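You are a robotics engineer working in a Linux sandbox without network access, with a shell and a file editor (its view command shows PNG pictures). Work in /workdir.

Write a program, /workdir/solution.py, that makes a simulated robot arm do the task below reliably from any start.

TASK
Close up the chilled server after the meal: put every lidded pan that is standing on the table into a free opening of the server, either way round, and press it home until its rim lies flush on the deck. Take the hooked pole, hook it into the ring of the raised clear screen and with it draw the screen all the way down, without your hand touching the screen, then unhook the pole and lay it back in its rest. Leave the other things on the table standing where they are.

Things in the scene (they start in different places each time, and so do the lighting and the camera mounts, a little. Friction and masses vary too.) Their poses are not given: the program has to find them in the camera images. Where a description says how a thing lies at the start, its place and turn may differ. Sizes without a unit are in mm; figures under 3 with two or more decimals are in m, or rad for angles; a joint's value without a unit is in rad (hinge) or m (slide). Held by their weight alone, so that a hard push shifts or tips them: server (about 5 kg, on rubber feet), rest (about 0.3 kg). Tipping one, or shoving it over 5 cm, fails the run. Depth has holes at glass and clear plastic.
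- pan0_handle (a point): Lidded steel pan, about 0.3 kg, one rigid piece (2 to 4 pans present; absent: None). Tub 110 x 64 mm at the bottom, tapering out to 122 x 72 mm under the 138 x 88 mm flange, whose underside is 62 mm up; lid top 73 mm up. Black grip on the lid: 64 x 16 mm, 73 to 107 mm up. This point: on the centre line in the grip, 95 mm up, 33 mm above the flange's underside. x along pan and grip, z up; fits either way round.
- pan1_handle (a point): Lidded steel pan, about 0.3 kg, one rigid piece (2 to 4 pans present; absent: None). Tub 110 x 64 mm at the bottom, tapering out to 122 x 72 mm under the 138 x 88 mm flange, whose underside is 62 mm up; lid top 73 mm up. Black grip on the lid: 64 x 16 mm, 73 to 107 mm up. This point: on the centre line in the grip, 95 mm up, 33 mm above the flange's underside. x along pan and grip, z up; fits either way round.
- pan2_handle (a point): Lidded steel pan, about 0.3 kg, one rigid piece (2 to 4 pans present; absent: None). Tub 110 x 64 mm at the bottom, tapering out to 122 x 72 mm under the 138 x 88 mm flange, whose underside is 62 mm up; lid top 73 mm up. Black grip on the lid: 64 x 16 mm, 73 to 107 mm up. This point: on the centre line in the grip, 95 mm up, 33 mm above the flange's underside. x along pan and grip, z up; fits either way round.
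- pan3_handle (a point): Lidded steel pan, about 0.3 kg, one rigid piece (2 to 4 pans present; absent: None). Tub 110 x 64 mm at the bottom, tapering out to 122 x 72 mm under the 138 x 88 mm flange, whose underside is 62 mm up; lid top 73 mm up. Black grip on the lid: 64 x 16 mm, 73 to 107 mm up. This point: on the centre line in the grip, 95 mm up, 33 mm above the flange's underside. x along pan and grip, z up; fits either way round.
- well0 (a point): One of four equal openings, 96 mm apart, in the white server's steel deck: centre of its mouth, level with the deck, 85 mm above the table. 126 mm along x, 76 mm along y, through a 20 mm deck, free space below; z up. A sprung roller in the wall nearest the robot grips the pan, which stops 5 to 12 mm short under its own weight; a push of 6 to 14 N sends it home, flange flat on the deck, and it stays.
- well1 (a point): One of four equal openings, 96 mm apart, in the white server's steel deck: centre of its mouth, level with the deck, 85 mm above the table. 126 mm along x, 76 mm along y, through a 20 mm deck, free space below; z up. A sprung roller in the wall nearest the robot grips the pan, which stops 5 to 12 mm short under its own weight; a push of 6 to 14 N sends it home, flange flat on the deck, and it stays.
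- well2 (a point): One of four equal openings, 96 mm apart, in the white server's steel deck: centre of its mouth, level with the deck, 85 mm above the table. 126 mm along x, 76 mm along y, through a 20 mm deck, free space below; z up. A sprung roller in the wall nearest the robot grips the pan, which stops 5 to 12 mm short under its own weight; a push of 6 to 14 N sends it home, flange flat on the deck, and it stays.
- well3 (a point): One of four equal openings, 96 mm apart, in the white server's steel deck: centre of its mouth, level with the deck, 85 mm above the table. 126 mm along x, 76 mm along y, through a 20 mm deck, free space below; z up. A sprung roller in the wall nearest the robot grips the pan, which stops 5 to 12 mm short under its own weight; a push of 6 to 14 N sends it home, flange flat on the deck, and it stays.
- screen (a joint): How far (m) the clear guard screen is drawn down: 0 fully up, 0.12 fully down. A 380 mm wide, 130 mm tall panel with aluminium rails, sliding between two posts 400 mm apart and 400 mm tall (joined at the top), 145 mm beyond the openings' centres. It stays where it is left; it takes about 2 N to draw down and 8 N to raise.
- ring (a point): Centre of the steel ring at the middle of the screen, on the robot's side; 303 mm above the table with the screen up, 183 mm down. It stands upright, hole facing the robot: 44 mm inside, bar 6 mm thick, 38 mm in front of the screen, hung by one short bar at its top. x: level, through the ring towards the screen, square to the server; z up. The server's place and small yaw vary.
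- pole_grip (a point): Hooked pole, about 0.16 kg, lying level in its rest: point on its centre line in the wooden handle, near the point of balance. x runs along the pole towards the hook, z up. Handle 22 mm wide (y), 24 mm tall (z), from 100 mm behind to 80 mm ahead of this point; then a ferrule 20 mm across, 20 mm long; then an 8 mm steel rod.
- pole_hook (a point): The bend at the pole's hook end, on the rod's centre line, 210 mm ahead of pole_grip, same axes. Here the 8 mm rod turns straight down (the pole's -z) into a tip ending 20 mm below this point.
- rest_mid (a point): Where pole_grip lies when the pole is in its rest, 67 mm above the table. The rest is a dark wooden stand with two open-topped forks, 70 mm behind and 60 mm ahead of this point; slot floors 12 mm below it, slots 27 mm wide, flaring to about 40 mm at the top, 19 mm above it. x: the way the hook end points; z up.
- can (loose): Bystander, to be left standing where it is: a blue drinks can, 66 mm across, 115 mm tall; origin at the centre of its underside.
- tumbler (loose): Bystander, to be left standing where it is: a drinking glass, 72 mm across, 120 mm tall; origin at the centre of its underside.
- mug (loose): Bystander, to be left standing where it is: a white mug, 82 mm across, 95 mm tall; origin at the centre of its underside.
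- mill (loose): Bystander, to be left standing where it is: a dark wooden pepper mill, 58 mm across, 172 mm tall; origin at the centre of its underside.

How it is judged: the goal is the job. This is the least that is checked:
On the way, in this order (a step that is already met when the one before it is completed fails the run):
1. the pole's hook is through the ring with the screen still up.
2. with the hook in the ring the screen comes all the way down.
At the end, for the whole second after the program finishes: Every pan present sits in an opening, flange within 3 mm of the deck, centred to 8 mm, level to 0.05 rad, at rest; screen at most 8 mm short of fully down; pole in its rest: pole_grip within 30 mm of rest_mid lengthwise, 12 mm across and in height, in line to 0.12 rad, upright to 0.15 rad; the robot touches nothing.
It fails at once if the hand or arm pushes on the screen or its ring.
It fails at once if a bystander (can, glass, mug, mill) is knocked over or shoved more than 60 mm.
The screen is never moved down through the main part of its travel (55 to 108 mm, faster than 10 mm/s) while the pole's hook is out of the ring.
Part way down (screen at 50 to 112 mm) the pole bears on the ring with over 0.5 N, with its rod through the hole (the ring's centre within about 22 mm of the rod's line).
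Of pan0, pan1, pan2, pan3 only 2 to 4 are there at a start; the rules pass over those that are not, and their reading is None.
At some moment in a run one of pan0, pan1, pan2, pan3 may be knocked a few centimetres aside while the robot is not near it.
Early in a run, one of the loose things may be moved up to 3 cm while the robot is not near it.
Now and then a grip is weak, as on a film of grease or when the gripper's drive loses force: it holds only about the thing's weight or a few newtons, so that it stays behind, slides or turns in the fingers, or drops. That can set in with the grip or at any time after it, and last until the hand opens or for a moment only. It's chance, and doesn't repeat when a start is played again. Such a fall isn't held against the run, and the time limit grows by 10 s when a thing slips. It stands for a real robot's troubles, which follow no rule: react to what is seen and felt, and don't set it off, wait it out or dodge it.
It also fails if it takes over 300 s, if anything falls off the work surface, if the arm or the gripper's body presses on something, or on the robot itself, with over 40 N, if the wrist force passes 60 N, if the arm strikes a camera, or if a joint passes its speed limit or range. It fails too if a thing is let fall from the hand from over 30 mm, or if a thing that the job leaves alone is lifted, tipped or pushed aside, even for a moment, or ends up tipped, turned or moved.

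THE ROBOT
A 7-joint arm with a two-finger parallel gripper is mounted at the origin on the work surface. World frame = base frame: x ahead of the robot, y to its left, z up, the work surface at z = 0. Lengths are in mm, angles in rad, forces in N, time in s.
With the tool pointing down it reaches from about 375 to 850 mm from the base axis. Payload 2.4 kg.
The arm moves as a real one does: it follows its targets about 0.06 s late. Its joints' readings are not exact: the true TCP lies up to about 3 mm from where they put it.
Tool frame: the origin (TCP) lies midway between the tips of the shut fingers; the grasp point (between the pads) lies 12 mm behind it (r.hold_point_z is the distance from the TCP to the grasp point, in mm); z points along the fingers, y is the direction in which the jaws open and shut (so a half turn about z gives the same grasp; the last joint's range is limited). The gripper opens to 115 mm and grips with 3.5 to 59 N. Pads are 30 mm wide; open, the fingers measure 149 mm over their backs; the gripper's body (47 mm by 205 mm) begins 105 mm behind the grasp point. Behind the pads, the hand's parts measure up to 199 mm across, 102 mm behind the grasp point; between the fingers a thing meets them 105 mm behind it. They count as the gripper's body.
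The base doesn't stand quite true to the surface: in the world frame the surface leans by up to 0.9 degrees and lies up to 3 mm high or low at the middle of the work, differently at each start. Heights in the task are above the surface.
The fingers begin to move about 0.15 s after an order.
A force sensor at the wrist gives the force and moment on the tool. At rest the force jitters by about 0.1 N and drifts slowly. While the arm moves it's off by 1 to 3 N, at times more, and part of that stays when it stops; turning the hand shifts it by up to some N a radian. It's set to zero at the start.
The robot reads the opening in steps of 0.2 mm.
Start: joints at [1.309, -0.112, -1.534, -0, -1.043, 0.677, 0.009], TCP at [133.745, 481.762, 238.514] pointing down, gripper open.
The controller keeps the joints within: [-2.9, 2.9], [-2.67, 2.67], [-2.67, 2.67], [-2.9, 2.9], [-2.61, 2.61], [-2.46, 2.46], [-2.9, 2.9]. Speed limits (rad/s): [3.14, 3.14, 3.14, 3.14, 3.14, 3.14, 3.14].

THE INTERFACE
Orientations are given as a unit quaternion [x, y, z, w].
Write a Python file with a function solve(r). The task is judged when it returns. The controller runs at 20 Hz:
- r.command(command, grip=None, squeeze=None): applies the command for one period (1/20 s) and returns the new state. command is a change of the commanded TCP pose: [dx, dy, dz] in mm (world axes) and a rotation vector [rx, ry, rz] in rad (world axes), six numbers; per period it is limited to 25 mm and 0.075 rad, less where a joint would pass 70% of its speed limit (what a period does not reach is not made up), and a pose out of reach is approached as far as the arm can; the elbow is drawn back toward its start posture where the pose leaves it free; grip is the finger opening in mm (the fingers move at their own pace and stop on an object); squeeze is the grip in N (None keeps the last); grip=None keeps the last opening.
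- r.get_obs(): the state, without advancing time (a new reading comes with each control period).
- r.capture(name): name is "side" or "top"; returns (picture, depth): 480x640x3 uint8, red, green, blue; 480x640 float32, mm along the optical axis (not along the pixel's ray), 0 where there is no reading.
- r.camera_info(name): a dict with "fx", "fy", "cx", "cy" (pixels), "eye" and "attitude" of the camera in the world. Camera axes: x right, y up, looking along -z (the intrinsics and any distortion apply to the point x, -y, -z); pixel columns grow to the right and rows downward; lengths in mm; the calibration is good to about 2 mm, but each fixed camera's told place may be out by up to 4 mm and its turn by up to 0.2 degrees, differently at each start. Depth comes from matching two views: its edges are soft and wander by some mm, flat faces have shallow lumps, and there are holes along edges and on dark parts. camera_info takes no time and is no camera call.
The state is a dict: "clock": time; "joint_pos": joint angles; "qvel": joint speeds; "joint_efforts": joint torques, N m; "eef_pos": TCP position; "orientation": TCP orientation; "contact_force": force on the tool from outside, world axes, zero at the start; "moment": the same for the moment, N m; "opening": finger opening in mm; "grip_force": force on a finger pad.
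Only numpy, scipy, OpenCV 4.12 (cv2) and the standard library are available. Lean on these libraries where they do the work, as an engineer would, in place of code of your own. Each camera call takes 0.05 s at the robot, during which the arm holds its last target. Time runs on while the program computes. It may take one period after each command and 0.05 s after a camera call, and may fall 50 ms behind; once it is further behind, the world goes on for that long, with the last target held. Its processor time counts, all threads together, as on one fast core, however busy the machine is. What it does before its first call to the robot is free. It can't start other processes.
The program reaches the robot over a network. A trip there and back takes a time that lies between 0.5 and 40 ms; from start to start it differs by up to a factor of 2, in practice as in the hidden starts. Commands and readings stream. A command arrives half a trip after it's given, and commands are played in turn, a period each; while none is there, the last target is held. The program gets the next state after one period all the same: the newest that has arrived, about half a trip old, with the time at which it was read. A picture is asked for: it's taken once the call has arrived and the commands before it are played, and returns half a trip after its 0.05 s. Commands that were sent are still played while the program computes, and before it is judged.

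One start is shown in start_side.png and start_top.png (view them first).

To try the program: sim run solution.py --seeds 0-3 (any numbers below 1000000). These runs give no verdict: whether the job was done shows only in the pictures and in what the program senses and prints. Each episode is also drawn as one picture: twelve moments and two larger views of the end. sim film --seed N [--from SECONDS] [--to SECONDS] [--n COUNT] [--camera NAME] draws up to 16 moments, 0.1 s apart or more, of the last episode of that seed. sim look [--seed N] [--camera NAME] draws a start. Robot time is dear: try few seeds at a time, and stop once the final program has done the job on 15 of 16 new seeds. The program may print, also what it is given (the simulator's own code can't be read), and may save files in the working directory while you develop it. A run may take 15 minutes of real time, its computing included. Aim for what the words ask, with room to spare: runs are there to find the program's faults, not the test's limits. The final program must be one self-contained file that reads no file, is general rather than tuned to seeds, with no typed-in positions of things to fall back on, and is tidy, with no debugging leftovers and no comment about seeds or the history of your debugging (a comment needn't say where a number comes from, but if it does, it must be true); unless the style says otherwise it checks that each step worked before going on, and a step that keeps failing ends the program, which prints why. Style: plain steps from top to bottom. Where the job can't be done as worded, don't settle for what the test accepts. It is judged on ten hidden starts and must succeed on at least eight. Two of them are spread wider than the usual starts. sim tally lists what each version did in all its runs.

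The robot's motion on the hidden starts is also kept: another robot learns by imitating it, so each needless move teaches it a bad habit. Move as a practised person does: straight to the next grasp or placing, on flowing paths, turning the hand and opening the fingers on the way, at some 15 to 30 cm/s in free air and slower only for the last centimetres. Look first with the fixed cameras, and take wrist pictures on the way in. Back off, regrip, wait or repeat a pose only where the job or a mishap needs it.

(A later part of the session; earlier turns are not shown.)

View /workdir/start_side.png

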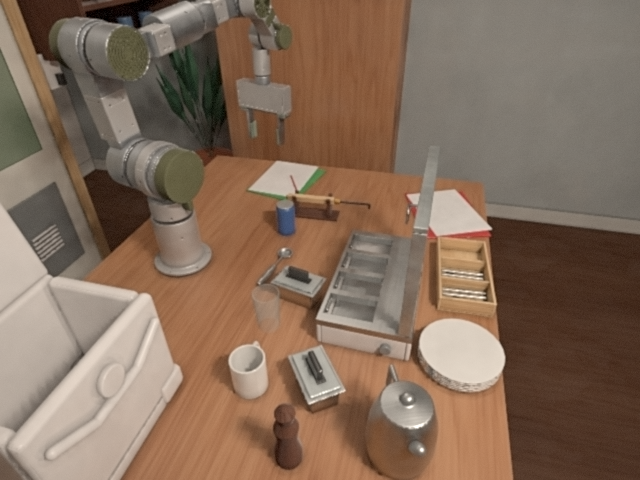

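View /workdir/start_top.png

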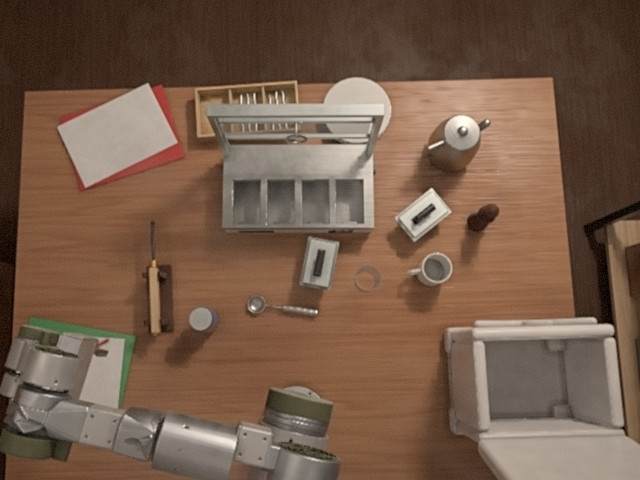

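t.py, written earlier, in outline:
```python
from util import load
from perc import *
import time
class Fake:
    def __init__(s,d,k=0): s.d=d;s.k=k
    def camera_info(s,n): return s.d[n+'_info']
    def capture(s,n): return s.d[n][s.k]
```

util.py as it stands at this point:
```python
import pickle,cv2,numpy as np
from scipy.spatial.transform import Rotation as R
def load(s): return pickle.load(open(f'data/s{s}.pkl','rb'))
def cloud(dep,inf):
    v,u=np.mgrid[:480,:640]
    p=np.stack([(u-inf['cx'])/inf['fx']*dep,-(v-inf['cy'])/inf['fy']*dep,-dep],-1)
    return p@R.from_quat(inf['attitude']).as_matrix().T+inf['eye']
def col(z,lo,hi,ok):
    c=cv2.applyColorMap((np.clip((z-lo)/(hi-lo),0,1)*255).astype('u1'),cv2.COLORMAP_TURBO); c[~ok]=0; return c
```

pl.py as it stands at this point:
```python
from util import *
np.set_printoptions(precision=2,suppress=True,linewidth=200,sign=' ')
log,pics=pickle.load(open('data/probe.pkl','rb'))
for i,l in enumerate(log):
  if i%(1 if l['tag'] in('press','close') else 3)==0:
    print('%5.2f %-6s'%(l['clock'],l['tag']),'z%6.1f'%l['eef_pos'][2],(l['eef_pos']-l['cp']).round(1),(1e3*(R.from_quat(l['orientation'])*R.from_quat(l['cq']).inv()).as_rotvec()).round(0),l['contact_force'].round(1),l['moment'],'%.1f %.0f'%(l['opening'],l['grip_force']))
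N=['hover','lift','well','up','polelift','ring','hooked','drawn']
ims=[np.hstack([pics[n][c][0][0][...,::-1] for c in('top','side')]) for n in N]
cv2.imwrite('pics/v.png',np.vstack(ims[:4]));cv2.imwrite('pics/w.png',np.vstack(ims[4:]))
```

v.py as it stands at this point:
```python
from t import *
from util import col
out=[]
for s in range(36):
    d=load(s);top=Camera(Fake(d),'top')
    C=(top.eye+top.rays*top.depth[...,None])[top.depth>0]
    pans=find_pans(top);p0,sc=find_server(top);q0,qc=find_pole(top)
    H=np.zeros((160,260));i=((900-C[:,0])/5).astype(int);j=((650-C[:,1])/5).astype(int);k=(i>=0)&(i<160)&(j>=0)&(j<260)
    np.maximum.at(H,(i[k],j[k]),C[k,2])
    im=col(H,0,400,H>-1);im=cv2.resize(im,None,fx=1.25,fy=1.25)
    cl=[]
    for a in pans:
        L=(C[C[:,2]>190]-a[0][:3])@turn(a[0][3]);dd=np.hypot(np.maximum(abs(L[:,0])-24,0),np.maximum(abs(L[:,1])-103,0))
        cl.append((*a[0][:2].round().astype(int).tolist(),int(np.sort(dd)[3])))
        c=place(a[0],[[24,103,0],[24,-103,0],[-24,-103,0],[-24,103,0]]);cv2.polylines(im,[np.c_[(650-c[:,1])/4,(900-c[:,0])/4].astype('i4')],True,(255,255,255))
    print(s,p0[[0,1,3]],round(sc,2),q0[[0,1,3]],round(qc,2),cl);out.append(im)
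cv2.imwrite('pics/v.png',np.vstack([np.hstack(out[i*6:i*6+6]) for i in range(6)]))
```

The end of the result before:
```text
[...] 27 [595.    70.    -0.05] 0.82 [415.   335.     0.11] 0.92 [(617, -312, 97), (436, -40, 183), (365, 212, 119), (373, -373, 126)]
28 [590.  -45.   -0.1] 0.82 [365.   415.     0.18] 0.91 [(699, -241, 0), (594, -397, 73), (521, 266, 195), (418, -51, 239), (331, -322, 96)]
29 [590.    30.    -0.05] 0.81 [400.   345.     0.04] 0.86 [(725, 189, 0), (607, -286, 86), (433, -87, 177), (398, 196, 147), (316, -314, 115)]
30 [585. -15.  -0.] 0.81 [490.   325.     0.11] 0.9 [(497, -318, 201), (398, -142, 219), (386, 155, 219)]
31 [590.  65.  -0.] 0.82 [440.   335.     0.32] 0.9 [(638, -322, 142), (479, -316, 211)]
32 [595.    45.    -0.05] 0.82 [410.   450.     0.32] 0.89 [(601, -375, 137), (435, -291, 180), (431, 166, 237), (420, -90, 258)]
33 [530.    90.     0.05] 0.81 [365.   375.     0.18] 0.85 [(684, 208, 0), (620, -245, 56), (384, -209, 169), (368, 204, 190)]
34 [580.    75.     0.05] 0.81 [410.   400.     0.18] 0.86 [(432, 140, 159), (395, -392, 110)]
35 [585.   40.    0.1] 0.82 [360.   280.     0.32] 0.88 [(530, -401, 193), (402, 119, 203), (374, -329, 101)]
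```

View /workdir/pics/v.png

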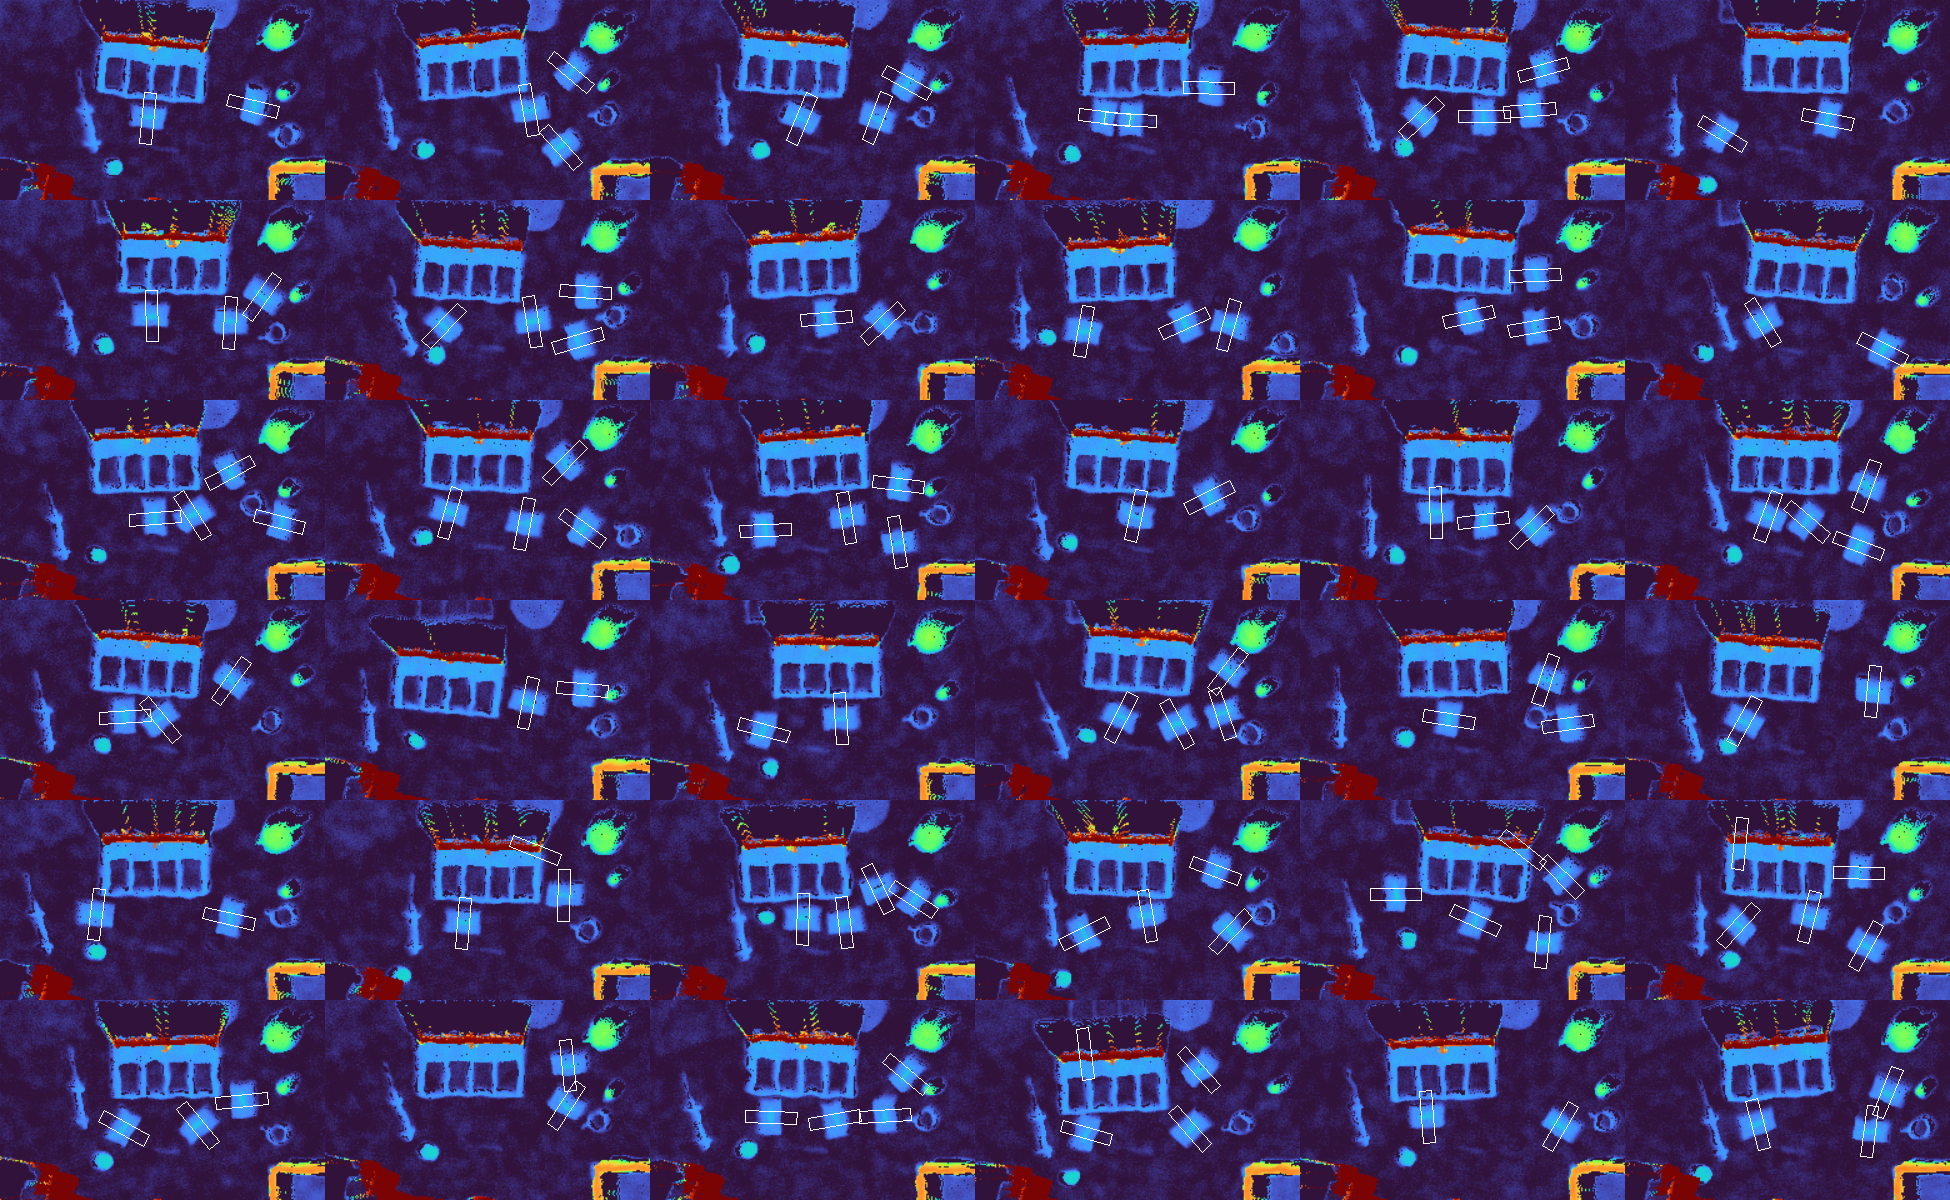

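```bash
cd /workdir; cat > v.py <<'E'
from t import *
import pickle
from scipy.optimize import minimize
log,pics=pickle.load(open('data/probe.pkl','rb'))
side=Camera(Fake(pics['start']),'side');L=lean_of(side.plane)
D=[]
for n in pics:
    side.r=Fake(pics[n]);side.shoot();o=pics[n]['obs']
    p=L.T@(o['eef_pos']-MID-[0,0,side.plane[2]])+MID;Q=L.T@Rotation.from_quat(o['orientation']).as_matrix()@np.diag([-1,1,-1])
    D.append((n,p,Q,side.maps,side.depth,side.picture))
def edges(p,Q,c):
    px=side.pixel(c@Q.T+p);hull=cv2.convexHull(px.astype('f4'),returnPoints=False).ravel();P=[];N=[]
    for i,j in zip(hull,np.roll(hull,-1)):
        a=px[j]-px[i];l=np.linalg.norm(a)
        for t in np.linspace(.1,.9,max(int(l/2),1)):P.append(px[i]+t*a);N.append([-a[1]/l,a[0]/l])
    return np.array(P),np.array(N)
def best(d,c):
    n,p,Q,m,dep,_=d;P,N=edges(p,Q,c);t=np.arange(-5,5.01,.25);S=box(t,t,[0])[:,None,:2]
    sc=sum(np.tanh(abs(side.read(m[k],P+S+.8*N)-side.read(m[k],P+S-.8*N))/.3).mean(-1) for k in m)
    return sc.max(),S[sc.argmax(),0]
for hx,hy,z0,z1 in itertools.product((23.5,),(100,102.5),(117,),range(190,225,4)):
    c=box((-hx,hx),(-hy,hy),(z0,z1));r=[best(d,c) for d in D];print(hy,z1,np.mean([a[0] for a in r]).round(3),np.mean([a[1] for a in r],0),np.std([a[1] for a in r],0))
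out=[]
c=box((-23.5,23.5),(-102.5,102.5),(117,202))
for d in D:
    n,p,Q,m,dep,im=d;sc,s=best(d,c);P,N=edges(p,Q,c);im=cv2.resize(im[...,::-1],None,fx=4,fy=4,interpolation=2)
    for q in P+s: cv2.circle(im,tuple(int(v) for v in (q+.5)*4-.5),1,(0,255,0),-1)
    u,v=(P.mean(0)*4).astype(int);out.append(im[v-200:v+200,u-200:u+200]);print(n,sc,s)
cv2.imwrite('pics/v.png',np.vstack([np.hstack(out[i*4:i*4+4]) for i in range(3)]))
E
python3 v.py
```

View /workdir/pics/v.png

```text
100 190 0.705 [ 0.346 -1.115] [0.399 1.975]
100 194 0.713 [ 0.462 -1.808] [0.527 2.978]
100 198 0.741 [ 0.231 -1.788] [1.072 3.222]
100 202 0.784 [ 0.346 -3.654] [0.8  1.43]
100 206 0.854 [ 0.231 -2.385] [0.608 1.129]
100 210 0.889 [ 0.365 -1.712] [0.434 0.458]
100 214 0.882 [ 0.385 -1.   ] [0.4  0.74]
100 218 0.867 [0.365 0.192] [0.319 1.038]
100 222 0.845 [0.423 1.212] [0.316 1.39 ]
102.5 190 0.722 [ 0.442 -1.808] [0.538 2.027]
102.5 194 0.734 [ 0.5   -1.904] [0.572 2.921]
102.5 198 0.763 [ 0.538 -2.096] [0.642 3.142]
102.5 202 0.814 [ 0.558 -3.25 ] [0.406 1.152]
102.5 206 0.885 [ 0.538 -2.692] [0.402 0.905]
102.5 210 0.912 [ 0.558 -1.962] [0.342 0.292]
102.5 214 0.899 [ 0.519 -0.846] [0.36  1.129]
102.5 218 0.882 [0.5   0.058] [0.354 1.391]
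102.5 222 0.857 [0.462 1.115] [0.237 1.643]
start 0.99255514 [-0.25 -3.25]
hover 0.83596534 [ 0.5  -3.75]
grasp 0.5661478 [ 0.5 -2.5]
lift 0.92464113 [ 0.5 -5. ]
well 0.7736578 [ 1.25 -3.5 ]
in 0.5310756 [ 1.   -3.75]
up 0.7665581 [ 1.25 -3.5 ]
polehover 1.0378835 [ 0.5  -1.75]
polegrasp 0.63594776 [ 0.5 -5. ]
polelift 1.0357088 [ 0.25 -0.5 ]
ring 0.9298473 [ 0.25 -3.5 ]
hooked 0.9013348 [ 0.25 -3.  ]
drawn 0.6554456 [ 0.75 -3.25]
```

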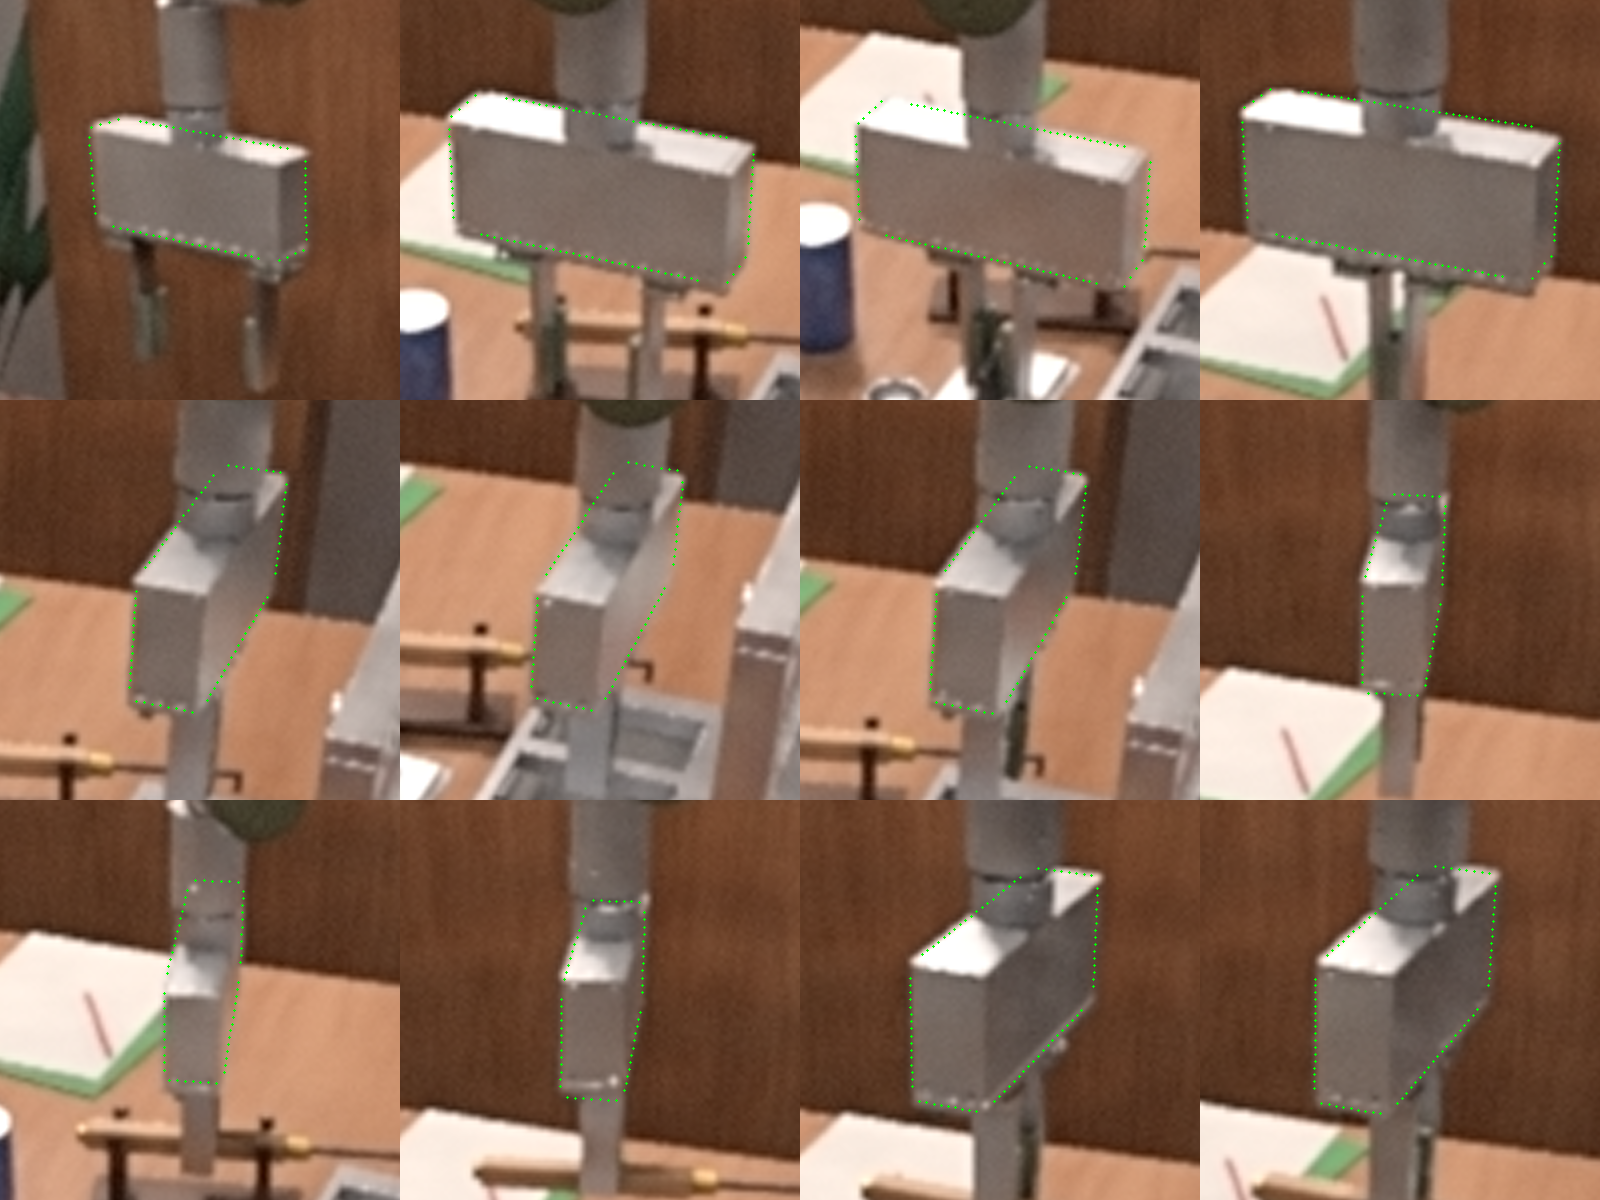

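```bash
cd /workdir; cat > solution.py <<'E'
"""Close up the chilled server: seat the pans, draw the screen with the pole, put the pole back.

All planning is done in the table frame (z = height above the table, mm). A pose is
[x, y, z, yaw, pitch, roll]; the hand's frame has its origin at the TCP, z up the fingers,
y along the jaws' travel and x along the thing it holds.
"""
import itertools
from collections import deque

import cv2
import numpy as np
from scipy.spatial.transform import Rotation

cv2.setNumThreads(1)

DT = 0.05
PIVOT = np.array([500.0, 0.0, 0.0])     # the table's lean is taken about this point
DECK = 85.0
WELL_Y = (144.0, 48.0, -48.0, -144.0)   # in the server's frame, whose origin is under the wells' middle
SEATED = DECK - 62                      # height of a pan's bottom when it is home
RING_X, RING_UP, TRAVEL = 107.0, 303.0, 120.0
RAIL_UP = 331.0                         # depth reading of the raised screen's top rail
HOOK = 210.0
POLE_Z = 67.0
LOW_THINGS = 130.0                      # no taller: glass, can, mug, pans (seated or not)
FAST, NEAR, TURN_RATE = 270.0, 110.0, 1.2
PAN_SQUEEZE, POLE_SQUEEZE = 35.0, 59.0
PAN_OPEN, POLE_OPEN = 56.0, 46.0
TRIES = 4


class Failure(Exception):
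    pass


# ---------------------------------------------------------------- geometry

def pose_of(x=0.0, y=0.0, z=0.0, yaw=0.0, pitch=0.0, roll=0.0):
    return np.array([x, y, z, yaw, pitch, roll], float)


def rotation(pose):
    return Rotation.from_euler("ZYX", pose[..., 3:])


def place(pose, points):
    return np.asarray(points, float) @ rotation(pose).as_matrix().T + pose[:3]


def local(pose, points):
    return (np.asarray(points, float) - pose[:3]) @ rotation(pose).as_matrix()


def compose(a, b):
    return np.r_[place(a, b[:3]), (rotation(a) * rotation(b)).as_euler("ZYX")]


def inverse(pose):
    return np.r_[local(pose, np.zeros(3)), rotation(pose).inv().as_euler("ZYX")]


def wrap(angle, period=2 * np.pi):
    return (angle + period / 2) % period - period / 2


def box(xs, ys, zs):
    return np.stack(np.meshgrid(xs, ys, zs, indexing="ij"), -1).reshape(-1, 3).astype(float)


def lean_of(plane):
    """Rotation that takes the level onto the plane z = a x + b y + c."""
    return Rotation.from_rotvec([plane[1], -plane[0], 0])


def fit_plane(points, limits):
    """Least-squares plane z = a x + b y + c, dropping outliers beyond each limit in turn."""
    rows = np.c_[points[:, :2], np.ones(len(points))]
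    keep = np.ones(len(points), bool)
    for limit in limits:
        plane = np.linalg.lstsq(rows[keep], points[keep, 2], rcond=None)[0]
        keep = np.abs(rows @ plane - points[:, 2]) < limit
    return plane, keep


# Outlines: (corners of a convex part, image channel, sign of its step from outside to inside).
SERVER = [(box((-63, 63), (y - 38, y + 38), [DECK]), "light", -1) for y in WELL_Y]
SERVER += [(box((-78, 160), (-211, 211), [DECK]), "grey", 1)]
GRIP = [(box((-32, 32), (-8, 8), (73, 107)), "light", -1)]
PAN = GRIP + [(box((-69, 69), (-44, 44), (62, 65)), "grey", 1)]
ROD = [(box((102, 212), (-3, 3), (-3, 3)), "light", -1)]
POLE = ROD + [(box((-100, 80), (-11, 11), (-9, 9)), "light", 1)]
HELD_POLE = 3 * ROD + [(box((207, 213), (-3, 3), (-20, 0)), "light", -1),
                       (box((-100, 80), (-10, 10), (-11, 11)), "light", 0),
                       (box((82, 100), (-8, 8), (-8, 8)), "grey", -1)]
BODY_HALF, BODY_Z = (23.5, 102.5), (117.0, 210.0)
BODY = [(box((-23.5, 23.5), (-102.5, 102.5), BODY_Z), channel, 0) for channel in ("light", "grey")]
LID = np.vstack([box(np.linspace(-50, 50, 11), (-27, -22, 22, 27), [73]), box((-50, 50), (-10, 0, 10), [73])])


# ---------------------------------------------------------------- seeing

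class Camera:
    """A fixed camera, levelled against the table that it sees."""

    def __init__(self, r, name):
        self.r, self.name = r, name
        info = r.camera_info(name)
        self.focal = np.array([info["fx"], info["fy"]])
        self.centre = np.array([info["cx"], info["cy"]])
        self.eye = np.array(info["eye"], float)
        self.axes = Rotation.from_quat(info["attitude"]).as_matrix() * [1, -1, -1]
        self.shoot()
        cloud = self.cloud(3) - PIVOT
        self.plane, _ = fit_plane(cloud[(np.abs(cloud) < [330, 520, 25]).all(1)], (12, 8, 7, 7))
        lean = lean_of(self.plane).as_matrix()
        self.eye = lean.T @ (self.eye - PIVOT - [0, 0, self.plane[2]]) + PIVOT
        self.axes = lean.T @ self.axes
        v, u = np.mgrid[:480, :640]
        self.rise = self.rays(np.dstack([u, v]))[..., 2].astype(np.float32)

    def shoot(self):
        picture, depth = self.r.capture(self.name)
        self.depth = np.where(depth > 0, depth, np.float32(np.nan))
        red, green, blue = cv2.split(cv2.log(cv2.GaussianBlur(picture.astype(np.float32), (0, 0), 0.7) + 8))
        self.channels = {"light": (red + green + blue) / 3, "grey": blue - red}

    def rays(self, pixels):
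        return ((pixels - self.centre) / self.focal) @ self.axes[:, :2].T + self.axes[:, 2]

    def pixels(self, points):
        p = (points - self.eye) @ self.axes
        return p[..., :2] / p[..., 2:] * self.focal + self.centre

    def heights(self):
        return self.rise * self.depth + np.float32(self.eye[2])

    def cloud(self, stride):
        v, u = np.nonzero(self.depth[::stride, ::stride] > 0)
        return self.eye + self.rays(stride * np.c_[u, v]) * self.depth[stride * v, stride * u, None]

    def read(self, image, pixels):
        rows = pixels.reshape(-1, pixels.shape[-2], 2).astype(np.float32)
        values = cv2.remap(image, rows, None, cv2.INTER_LINEAR, borderMode=cv2.BORDER_REPLICATE)
        return values.reshape(pixels.shape[:-1])

    def surface(self, points):
        """What the camera measures along its rays through these points, holes left out."""
        pixels = self.pixels(points)
        seen = self.eye + self.rays(pixels) * self.read(self.depth, pixels)[:, None]
        return seen[np.isfinite(seen[:, 0])]

    def outline(self, pose, corners):
        """Points of a convex part's silhouette, and the inward normals there in the image."""
        pixels = self.pixels(place(pose, corners))
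        hull = cv2.convexHull(pixels.astype(np.float32), returnPoints=False).ravel()
        points, normals = [], []
        for i, j in zip(hull, np.roll(hull, -1)):
            du, dv = pixels[j] - pixels[i]
            length = np.hypot(du, dv)
            count = int(length / 2 + 0.5)
            for k in range(count):
                points.append(corners[i] + (k + 0.5) / count * (corners[j] - corners[i]))
                normals.append((-dv / length, du / length))
        return np.reshape(points, (-1, 3)), np.reshape(normals, (-1, 2))

    def fit(self, pose, parts, reach=8.0, directions=np.eye(3)[:2], angle=3, swing=None):
        """Slide a model along two directions and vary one of its angles until it lies on the
        image's edges. Returns the pose and the edges' mean strength (0 to 1)."""
        edges = [(*self.outline(pose, corners), channel, sign) for corners, channel, sign in parts]
        size = max(np.abs(edge[0][:, :2]).max() for edge in edges)
        step = min(max(reach / 3, 1.0), 4.0)
        span = int(np.ceil(reach / step))
        spin = span if swing is None else int(np.ceil(swing * size / step))
        while step > 0.2:
            ticks = np.arange(-span, span + 1) * step
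            shifts = box(ticks, ticks, [0])[:, :2] @ directions
            poses = np.tile(pose, (2 * spin + 1, 1))
            poses[:, angle] += np.arange(-spin, spin + 1) * step / size
            turns = rotation(poses).as_matrix().transpose(0, 2, 1)
            score = 0
            for points, normals, channel, sign in edges:
                pixels = self.pixels((points @ turns + pose[:3])[:, None] + shifts[None, :, None])
                image = self.channels[channel]
                jump = self.read(image, pixels + 0.8 * normals) - self.read(image, pixels - 0.8 * normals)
                score = score + np.tanh((sign * jump if sign else np.abs(jump)) / 0.3).sum(-1)
            i, j = np.unravel_index(score.argmax(), score.shape)
            pose = poses[i] + np.r_[shifts[j], 0, 0, 0]
            step, span, spin = step * 0.6, 1, min(spin, 1)
        return pose, score.max() / sum(len(edge[0]) for edge in edges)

    def match(self, mask, z, template, yaws, cell=5.0):
        """Best place and yaw for a template in the plan view of an image mask at height z."""
        x, y = np.arange(200, 900, cell), np.arange(-700, 700, cell)
        plan = self.read(mask.astype(np.float32), self.pixels(box(x, y, [z]).reshape(len(x), len(y), 3)))
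        ticks = np.arange(-250, 251, cell)
        cells = box(ticks, ticks, [0]).reshape(len(ticks), len(ticks), 3)
        found = []
        for yaw in yaws:
            at = local(pose_of(yaw=yaw), cells)
            weights = template(at[..., 0], at[..., 1])
            weights /= np.where(weights > 0, weights[weights > 0].sum(), -weights[weights < 0].sum())
            score = cv2.filter2D(plan, -1, weights, borderType=cv2.BORDER_CONSTANT)
            i, j = np.unravel_index(score.argmax(), score.shape)
            found.append((pose_of(x[i], y[j], 0, yaw), score[i, j]))
        return max(found, key=lambda item: item[1])


def find_server(top):
    def deck(x, y):
        plate = (x > -80) & (x < 130) & (np.abs(y) < 210)
        wells = (np.abs(x) < 63) & (np.abs(np.abs(np.abs(y) - 96) - 48) < 38)
        return 1.0 * plate - 2.0 * wells

    pose, score = top.match(np.abs(top.heights() - DECK) < 22, DECK, deck, np.arange(-0.4, 0.41, 0.05))
    if score < 0.4:
        raise Failure("the server is not in view")
    return top.fit(pose, SERVER)[0]


def find_pole(top, yaws, z=POLE_Z):
    """The pole, lying level about z above the table, or None."""
    def handle(x, y):
        return (np.abs(x + 10) < 90) * (1.0 * (np.abs(y) < 11) - ((np.abs(y) > 16) & (np.abs(y) < 32)))

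    light = top.channels["light"]
    wood = (np.abs(top.heights() - z) < 33) & (top.channels["grey"] < -0.25)
    wood &= light - cv2.blur(light, (21, 21)) > 0.1
    pose, score = top.match(wood, z + 12, handle, yaws)
    if score < 0.5:
        return None
    pose[2] = z
    ends = (pose, compose(pose, pose_of(x=-20, yaw=np.pi)))
    return max((top.fit(end, POLE, 12) for end in ends), key=lambda item: item[1])[0]


def find_pans(top):
    """Every lid with a black grip on it: level on the table, or at the height and tilt seen."""
    heights, light = top.heights(), top.channels["light"]
    dark = cv2.morphologyEx(light, cv2.MORPH_BLACKHAT, np.ones((15, 15), np.uint8)) > 0.4
    dark &= ~(heights < 60) & (top.channels["grey"] > -0.45)
    _, labels, stats, _ = cv2.connectedComponentsWithStats(dark.astype(np.uint8))
    pans = []
    for k in np.flatnonzero((stats[:, 4] > 60) & (stats[:, 4] < 550)):
        u, v, width, tall = stats[k, :4]
        pixels = np.argwhere(labels[v:v + tall, u:u + width] == k)[:, ::-1] + [u, v]
        z = heights[pixels[:, 1], pixels[:, 0]]
        z = z[np.isfinite(z)]
        if len(z) < 15 or np.median(z) > 260:
            continue
        rays = top.rays(pixels)
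        blob = top.eye + rays * ((np.median(z) - top.eye[2]) / rays[:, 2:])
        spread, axes = np.linalg.eigh(np.cov(blob[:, :2].T))
        if not 13 < np.sqrt(spread[1]) < 28:
            continue
        pose = pose_of(*blob.mean(0) - [0, 0, 90], np.arctan2(axes[1, 1], axes[0, 1]))
        lid = top.surface(place(pose, LID))
        if len(lid) < 0.7 * len(LID):
            continue
        plane, flat = fit_plane(lid - [*pose[:2], 73], (25, 14, 10))
        if flat.mean() < 0.8 or np.median(z) - plane[2] < 73 + 6 or np.hypot(*plane[:2]) > 0.9:
            continue
        lid_centre = np.r_[pose[:2], 73 if abs(plane[2]) < 10 else 75 + plane[2]]
        if np.hypot(*plane[:2]) > 0.15:
            pose[3:] = (lean_of(plane) * rotation(pose)).as_euler("ZYX")
        pose[:3] = lid_centre - rotation(pose).apply([0, 0, 73])
        pose, _ = top.fit(pose, PAN, 10)
        if top.fit(pose, GRIP, 2)[1] > 0.5:
            pans.append(pose)
    return pans


def screen_drop(top, server):
    """How far the screen is down (mm), from the height of its top rail; None if that is hidden."""
    points = local(server, top.cloud(1))
    z = points[(np.abs(points[:, 0] - 145) < 15) & (np.abs(points[:, 1]) < 170), 2]
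    z = z[(z > 185) & (z < 350)]
    if len(z) < 100:
        return None
    level = np.median(z)
    for _ in range(5):
        level = np.median(z[np.abs(z - level) < 15])
    return RAIL_UP - np.percentile(z[np.abs(z - level) < 20], 70)


def hand_error(side, hand):
    """Where the side camera sees the gripper's body, less where the arm says it is; or None."""
    sight = place(hand, [0, 0, np.mean(BODY_Z)]) - side.eye
    sight /= np.linalg.norm(sight)
    across = np.cross(sight, [0, 0, 1])
    across /= np.linalg.norm(across)
    seen, score = side.fit(hand, BODY, 14, np.array([across, np.cross(across, sight)]), swing=0)
    eye = local(seen, side.eye)
    zs = np.linspace(BODY_Z[0] + 18, BODY_Z[1] - 18, 8)
    if abs(eye[0]) > 0.5 * abs(eye[1]):
        axis, face = 0, box([np.sign(eye[0]) * BODY_HALF[0]], np.linspace(-80, 80, 16), zs)
    else:
        axis, face = 1, box(np.linspace(-10, 10, 4), [np.sign(eye[1]) * BODY_HALF[1]], zs)
    points = local(seen, side.surface(place(seen, face)))
    if score < 0.22 or len(points) < len(face) / 2:
        return None
    beyond = (np.median(points[:, axis]) - face[0, axis]) / rotation(seen).inv().apply(sight)[axis]
    return seen[:3] - hand[:3] + sight * beyond if abs(beyond) < 20 else None
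E
cat > t2.py <<'E'
from util import load
from t import Fake
from solution import *
import pickle,time
np.set_printoptions(precision=1,suppress=True,linewidth=200)
def hand(cam,o):
    L=lean_of(cam.plane).inv()
    return np.r_[L.apply(o['eef_pos']-PIVOT-[0,0,cam.plane[2]])+PIVOT,(L*Rotation.from_quat(o['orientation'])*Rotation.from_rotvec([0,np.pi,0])).as_euler('ZYX')]
if __name__=='__main__':
  E=[];S=[];PP=[]
  for s in range(36):
    d=load(s);t0=time.time();top=Camera(Fake(d),'top');side=Camera(Fake(d),'side');t1=time.time()
    srv=find_server(top);t2=time.time();pole=find_pole(top,np.arange(-.8,.81,.07));t3=time.time();pans=find_pans(top);t4=time.time();dr=screen_drop(top,srv);t5=time.time()
    e=hand_error(side,hand(side,d['obs']));t6=time.time();ss=side.fit(srv,SERVER,18,swing=0)[0]-srv
    pp=[side.fit(p,PAN,18,swing=0) for p in pans]
    top.r=Fake(d,1);top.shoot()
    print(s,len(pans),len(find_pans(top)),max(abs(p[[2,4,5]]).max() for p in pans).round(1),'%.2f'%pole[3],'drop %.1f %.1f'%(dr,screen_drop(top,srv)),'hand',e,'planes',np.array([top.plane[2],side.plane[2]]),'srv',ss[:2],*[np.r_[(q[0]-p-ss)[:2],q[1]] for p,q in zip(pans,pp)])
    if e is not None:E.append(e)
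    S.append(np.r_[ss[:2],top.plane*[1e3,1e3,1],side.plane*[1e3,1e3,1]]);PP+=[(q[0]-p-ss)[:2] for p,q in zip(pans,pp)]
  print(np.mean(E,0),np.std(E,0),np.mean(S,0),np.std(S,0),np.mean(PP,0),np.std(PP,0),np.diff([t0,t1,t2,t3,t4,t5,t6])*1e3)
  log,pics=pickle.load(open('data/probe.pkl','rb'));side=Camera(Fake(pics['start']),'side');top=Camera(Fake(pics['start']),'top');srv=find_server(top)
  for n in pics:
    side.r=top.r=Fake(pics[n]);side.shoot();top.shoot();print(n,hand_error(side,hand(side,pics[n]['obs'])),screen_drop(top,srv),len(find_pans(top)))
E
OMP_NUM_THREADS=1 python3 t2.py
```

```text
0 2 2 0.0 0.18 drop 20.1 20.9 hand [-1.5  6.   6. ] planes [1.7 2.3] srv [-5.1 -0.6] [0.3 1.2 0.5] [ 2.3 -1.2  0.5]
1 3 3 0.0 0.18 drop 11.4 11.3 hand [0.7 2.1 3.1] planes [-5.4 -1.1] srv [  4.9 -11.3] [2.5 0.6 0.6] [ 4.  -0.3  0.6] [2.  1.7 0.6]
2 3 3 0.0 0.07 drop 15.5 15.0 hand [7.8 0.  4.5] planes [5.3 2.9] srv [ 1.5 -3.2] [1.7 3.5 0.6] [4.3 2.9 0.5] [4.7 3.6 0.6]
3 3 3 0.0 0.25 drop -9.7 -10.3 hand [ 0.9 10.1 -4.1] planes [-1.7 -8.1] srv [-0.3  4.5] [ 3.2 -2.1  0.5] [ 1.8 -2.6  0.4] [ 4.3 -4.5  0.4]
4 4 4 0.0 0.30 drop 17.3 15.5 hand [-0.1 -7.2  7.2] planes [1.7 8.3] srv [ -0.3 -13.6] [-0.6  2.1  0.5] [3.8 1.1 0.5] [2.5 1.3 0.4] [ 3.1 -5.2  0.3]
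5 2 2 0.0 0.00 drop -7.9 -7.7 hand [-0.9 -3.   7.8] planes [1.9 4.5] srv [ 0.3 -2.8] [ 2.2 -0.3  0.5] [-0.8  2.2  0.4]
6 3 3 0.0 0.23 drop 22.7 23.8 hand [3.5 5.  3.2] planes [-4.9  4.5] srv [4. 0.] [0.3 2.7 0.5] [ 6.5 -0.6  0.5] [2.4 1.2 0.6]
7 4 4 0.0 0.28 drop 1.6 1.9 hand [-0.7  4.3  3.8] planes [6.6 4.7] srv [-4.  -2.3] [ 3.8 -0.6  0.6] [0.  9.9 0.3] [5.3 0.4 0.5] [4.3 1.3 0.6]
8 2 2 1.0 0.04 drop 22.0 22.1 hand [-0.4 -2.3  3.2] planes [1.9 0.9] srv [ 0.7 -3.8] [ 2.5 -0.2  0.5] [ 5.4 -0.6  0.4]
9 3 3 0.0 -0.00 drop 17.0 16.7 hand [-3.6 -1.7  7.2] planes [-2.9  2.1] srv [-9.5 -4.9] [2.  4.3 0.4] [5.1 2.9 0.4] [ 3.  -2.2  0.4]
10 3 3 0.0 0.14 drop 14.4 15.2 hand [-2.  -2.7 11.1] planes [-1.6  8.4] srv [-4.5 -5.5] [2.6 0.7 0.4] [ 2.7 -0.9  0.4] [3.6 1.8 0.4]
11 2 2 0.0 0.34 drop -7.9 -5.7 hand [-1.7 -0.8  9.3] planes [-5.4  1.6] srv [ 5.2 -2.7] [-0.8  1.2  0.5] [ 1.3 -1.3  0.5]
12 3 4 0.0 0.24 drop 18.6 19.3 hand [-6.3  4.1  4. ] planes [-10.6   3.1] srv [ -6.2 -10.5] [2.8 5.7 0.5] [4.7 4.6 0.5] [2.4 2.5 0.5]
13 4 4 1.2 0.30 drop -9.9 -8.8 hand [ 0.4 -1.   9.6] planes [6.1 4. ] srv [-9.9 -9.8] [2.1 2.4 0.5] [ 5.6 -0.3  0.4] [0.3 0.7 0.6] [1.9 2.2 0.6]
14 4 4 1.2 0.17 drop 15.6 15.7 hand [-1.7  0.4  1. ] planes [-3.6 -1.5] srv [-0.9 -8. ] [1.8 0.3 0.6] [ 0.3 -3.4  0.4] [  7.  -14.1   0.3] [5.4 1.7 0.5]
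15 2 2 1.0 0.17 drop 15.2 14.4 hand [ 4.1 -6.9  6.2] planes [-5.4  3. ] srv [  1.3 -13.8] [1.9 1.  0.5] [4.7 2.1 0.5]
16 3 3 1.0 0.01 drop 15.8 15.8 hand [ 1.7 -4.   2.6] planes [-4.5  3.4] srv [  3.4 -10.6] [5.5 3.5 0.5] [4.  3.4 0.4] [5.2 5.6 0.5]
17 4 4 0.0 0.25 drop -4.3 -2.0 hand [-4.4  5.2  2.3] planes [-4.8  1.2] srv [ 2.5 -7.1] [ 2.7 -1.5  0.5] [1.5 4.5 0.4] [ 2.4 -1.5  0.5] [ 2.3 -0.9  0.5]
18 3 3 1.3 0.16 drop 28.2 26.2 hand [-1.6  3.3  9.2] planes [2.3 7.2] srv [ 1.5 -4.3] [-0.9 -1.2  0.6] [ 2.5 -2.2  0.4] [-0.4 -0.8  0.4]
19 2 2 0.0 0.11 drop -6.9 -8.0 hand [1.9 0.8 2.4] planes [-3.5  1.3] srv [ -5.5 -11.3] [2.1 5.2 0.6] [2.7 3.3 0.5]
20 2 2 0.0 0.24 drop 8.1 8.7 hand [-4.6  6.5 -2.4] planes [ 8.7 -4.6] srv [3.2 1.5] [ 2.9 -0.9  0.5] [  4.2 -19.1   0.3]
21 4 4 0.9 0.33 drop 17.6 18.3 hand [0.5 1.3 3.3] planes [ 7.2 -0.3] srv [ -6.1 -10.1] [3.3 0.4 0.6] [ 4.8 -2.2  0.4] [ 3.  -1.   0.4] [ 0.2 -0.7  0.5]
22 3 3 0.0 0.01 drop 12.6 14.1 hand [ 2.9 -7.8 10.8] planes [3.4 5.2] srv [-1.2 -7.2] [ 4.4 -0.3  0.5] [ 3.7 -2.5  0.4] [5.  1.7 0.5]
23 2 2 0.0 0.26 drop 20.2 21.5 hand [-5.7 -1.6  3.4] planes [7.6 2.6] srv [-5.7 -4.9] [ 5.2 -0.6  0.6] [ 2.6 -3.7  0.4]
24 2 2 0.0 0.24 drop 14.5 14.1 hand [-0.9 -5.3 -0.5] planes [-3.7 -0.3] srv [  2.1 -16.9] [4.6 2.2 0.5] [3.1 1.2 0.6]
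25 2 1 0.0 0.04 drop -11.2 -11.2 hand [-1.6 14.8  4. ] planes [-0.5 -0.9] srv [5.3 4.6] [ 1.  -0.8  0.5] [3.6 2.5 0.4]
26 4 4 0.0 0.19 drop 21.6 22.6 hand [-1.2 -2.   5. ] planes [-7.5 -2.1] srv [ 4.9 -4. ] [ 0.3 -0.9  0.5] [ 2.3 -1.6  0.6] [ 4.  -1.7  0.5] [ 3.9 -1.4  0.5]
27 4 4 0.0 0.10 drop 24.6 25.2 hand [ 0.2  9.6 -0.3] planes [10.3 -2. ] srv [0.5 7.5] [ 1.7 -3.   0.6] [ 2.6 -0.6  0.5] [ 2.4 -0.4  0.4] [-0.3 -3.5  0.5]
28 4 4 0.0 0.20 drop -10.8 -10.7 hand [1.  3.6 0.3] planes [1.3 2.4] srv [ 1.5 -6.5] [-0.3 -0.6  0.6] [ 3.7 -0.   0.5] [ 2.5 -1.5  0.5] [2.2 1.  0.6]
29 4 4 0.0 -0.01 drop -7.0 -7.5 hand [-0.1  6.8  5.2] planes [ 5.8 -1.4] srv [ 3.5 -1.2] [-0.3 -0.4  0.4] [-0.6  0.3  0.5] [0.5 2.7 0.4] [-3.  -1.3  0.5]
30 3 3 0.0 0.14 drop 23.1 20.4 hand [ 5.  -3.8  6.6] planes [-1.5  4.1] srv [ 7.4 -8.3] [0.1 2.8 0.5] [-1.9  1.3  0.5] [ 1.5 -0.6  0.5]
31 2 2 0.0 0.34 drop 18.4 20.5 hand [-6.1 -3.2  5. ] planes [9.  3.4] srv [-10.7  -6.4] [ 2.5 -0.8  0.5] [ 0.6 -1.6  0.6]
32 4 4 0.0 0.27 drop 21.4 20.7 hand [0.7 5.  6.4] planes [3.8 4.3] srv [ 2.8 -8.3] [0.7 2.1 0.4] [1.8 1.6 0.4] [-0.2  0.8  0.4] [1.  2.1 0.4]
33 3 3 0.0 0.19 drop -6.1 -5.2 hand [ 4.3 -5.9  7. ] planes [-0.9  2.8] srv [ 4.  -8.9] [0.6 1.9 0.5] [0.8 3.2 0.5] [3.7 1.4 0.3]
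34 2 2 1.3 0.20 drop 14.7 15.3 hand [4.5 2.6 5. ] planes [6.2 1. ] srv [2.8 0.3] [4.3 2.8 0.5] [1.4 0.8 0.4]
35 3 3 0.0 0.28 drop -8.7 -7.9 hand [-1.2  0.8  1.9] planes [ 1.7 -2.5] srv [-1.3 -3.1] [-0.4 -1.8  0.5] [-0.5  5.   0.5] [ 1.3 -0.7  0.6]
[-0.2  0.9  4.5] [3.1 5.2 3.4] [-0.2 -5.4  4.7  2.7  0.7  1.6  3.3  1.8] [4.6 5.4 8.6 7.5 5.2 8.7 7.4 3.4] [2.4 0.3] [1.9 3.3] [36.8 64.1 70.8 20.  19.5  3.4]
start [-1.5  6.   6. ] 21.64263647203194 2
hover [0.9 1.7 5.8] 21.152613332431486 1
grasp [0.7 2.7 3.3] 21.105392417832434 1
lift [-0.1  2.4  4.7] 20.82640096862349 1
well [1.7 3.3 4.3] 19.925704681249385 1
in [1.4 1.8 4.1] 21.249216940711563 1
up [2.  2.9 6.5] 19.91732556885347 1
polehover [0.2 5.  5.6] 21.406953369818893 2
polegrasp [-0.3  5.4  6.3] 21.544443107005463 2
polelift [-0.3  6.1  1.1] 21.32703032640427 2
ring [-0.3  0.9  5.4] 21.36772798273637 1
hooked [-0.5  3.1  3.3] 21.97776976543446 1
drawn [1.6 2.7 4.9] 121.19691757634533 1
```

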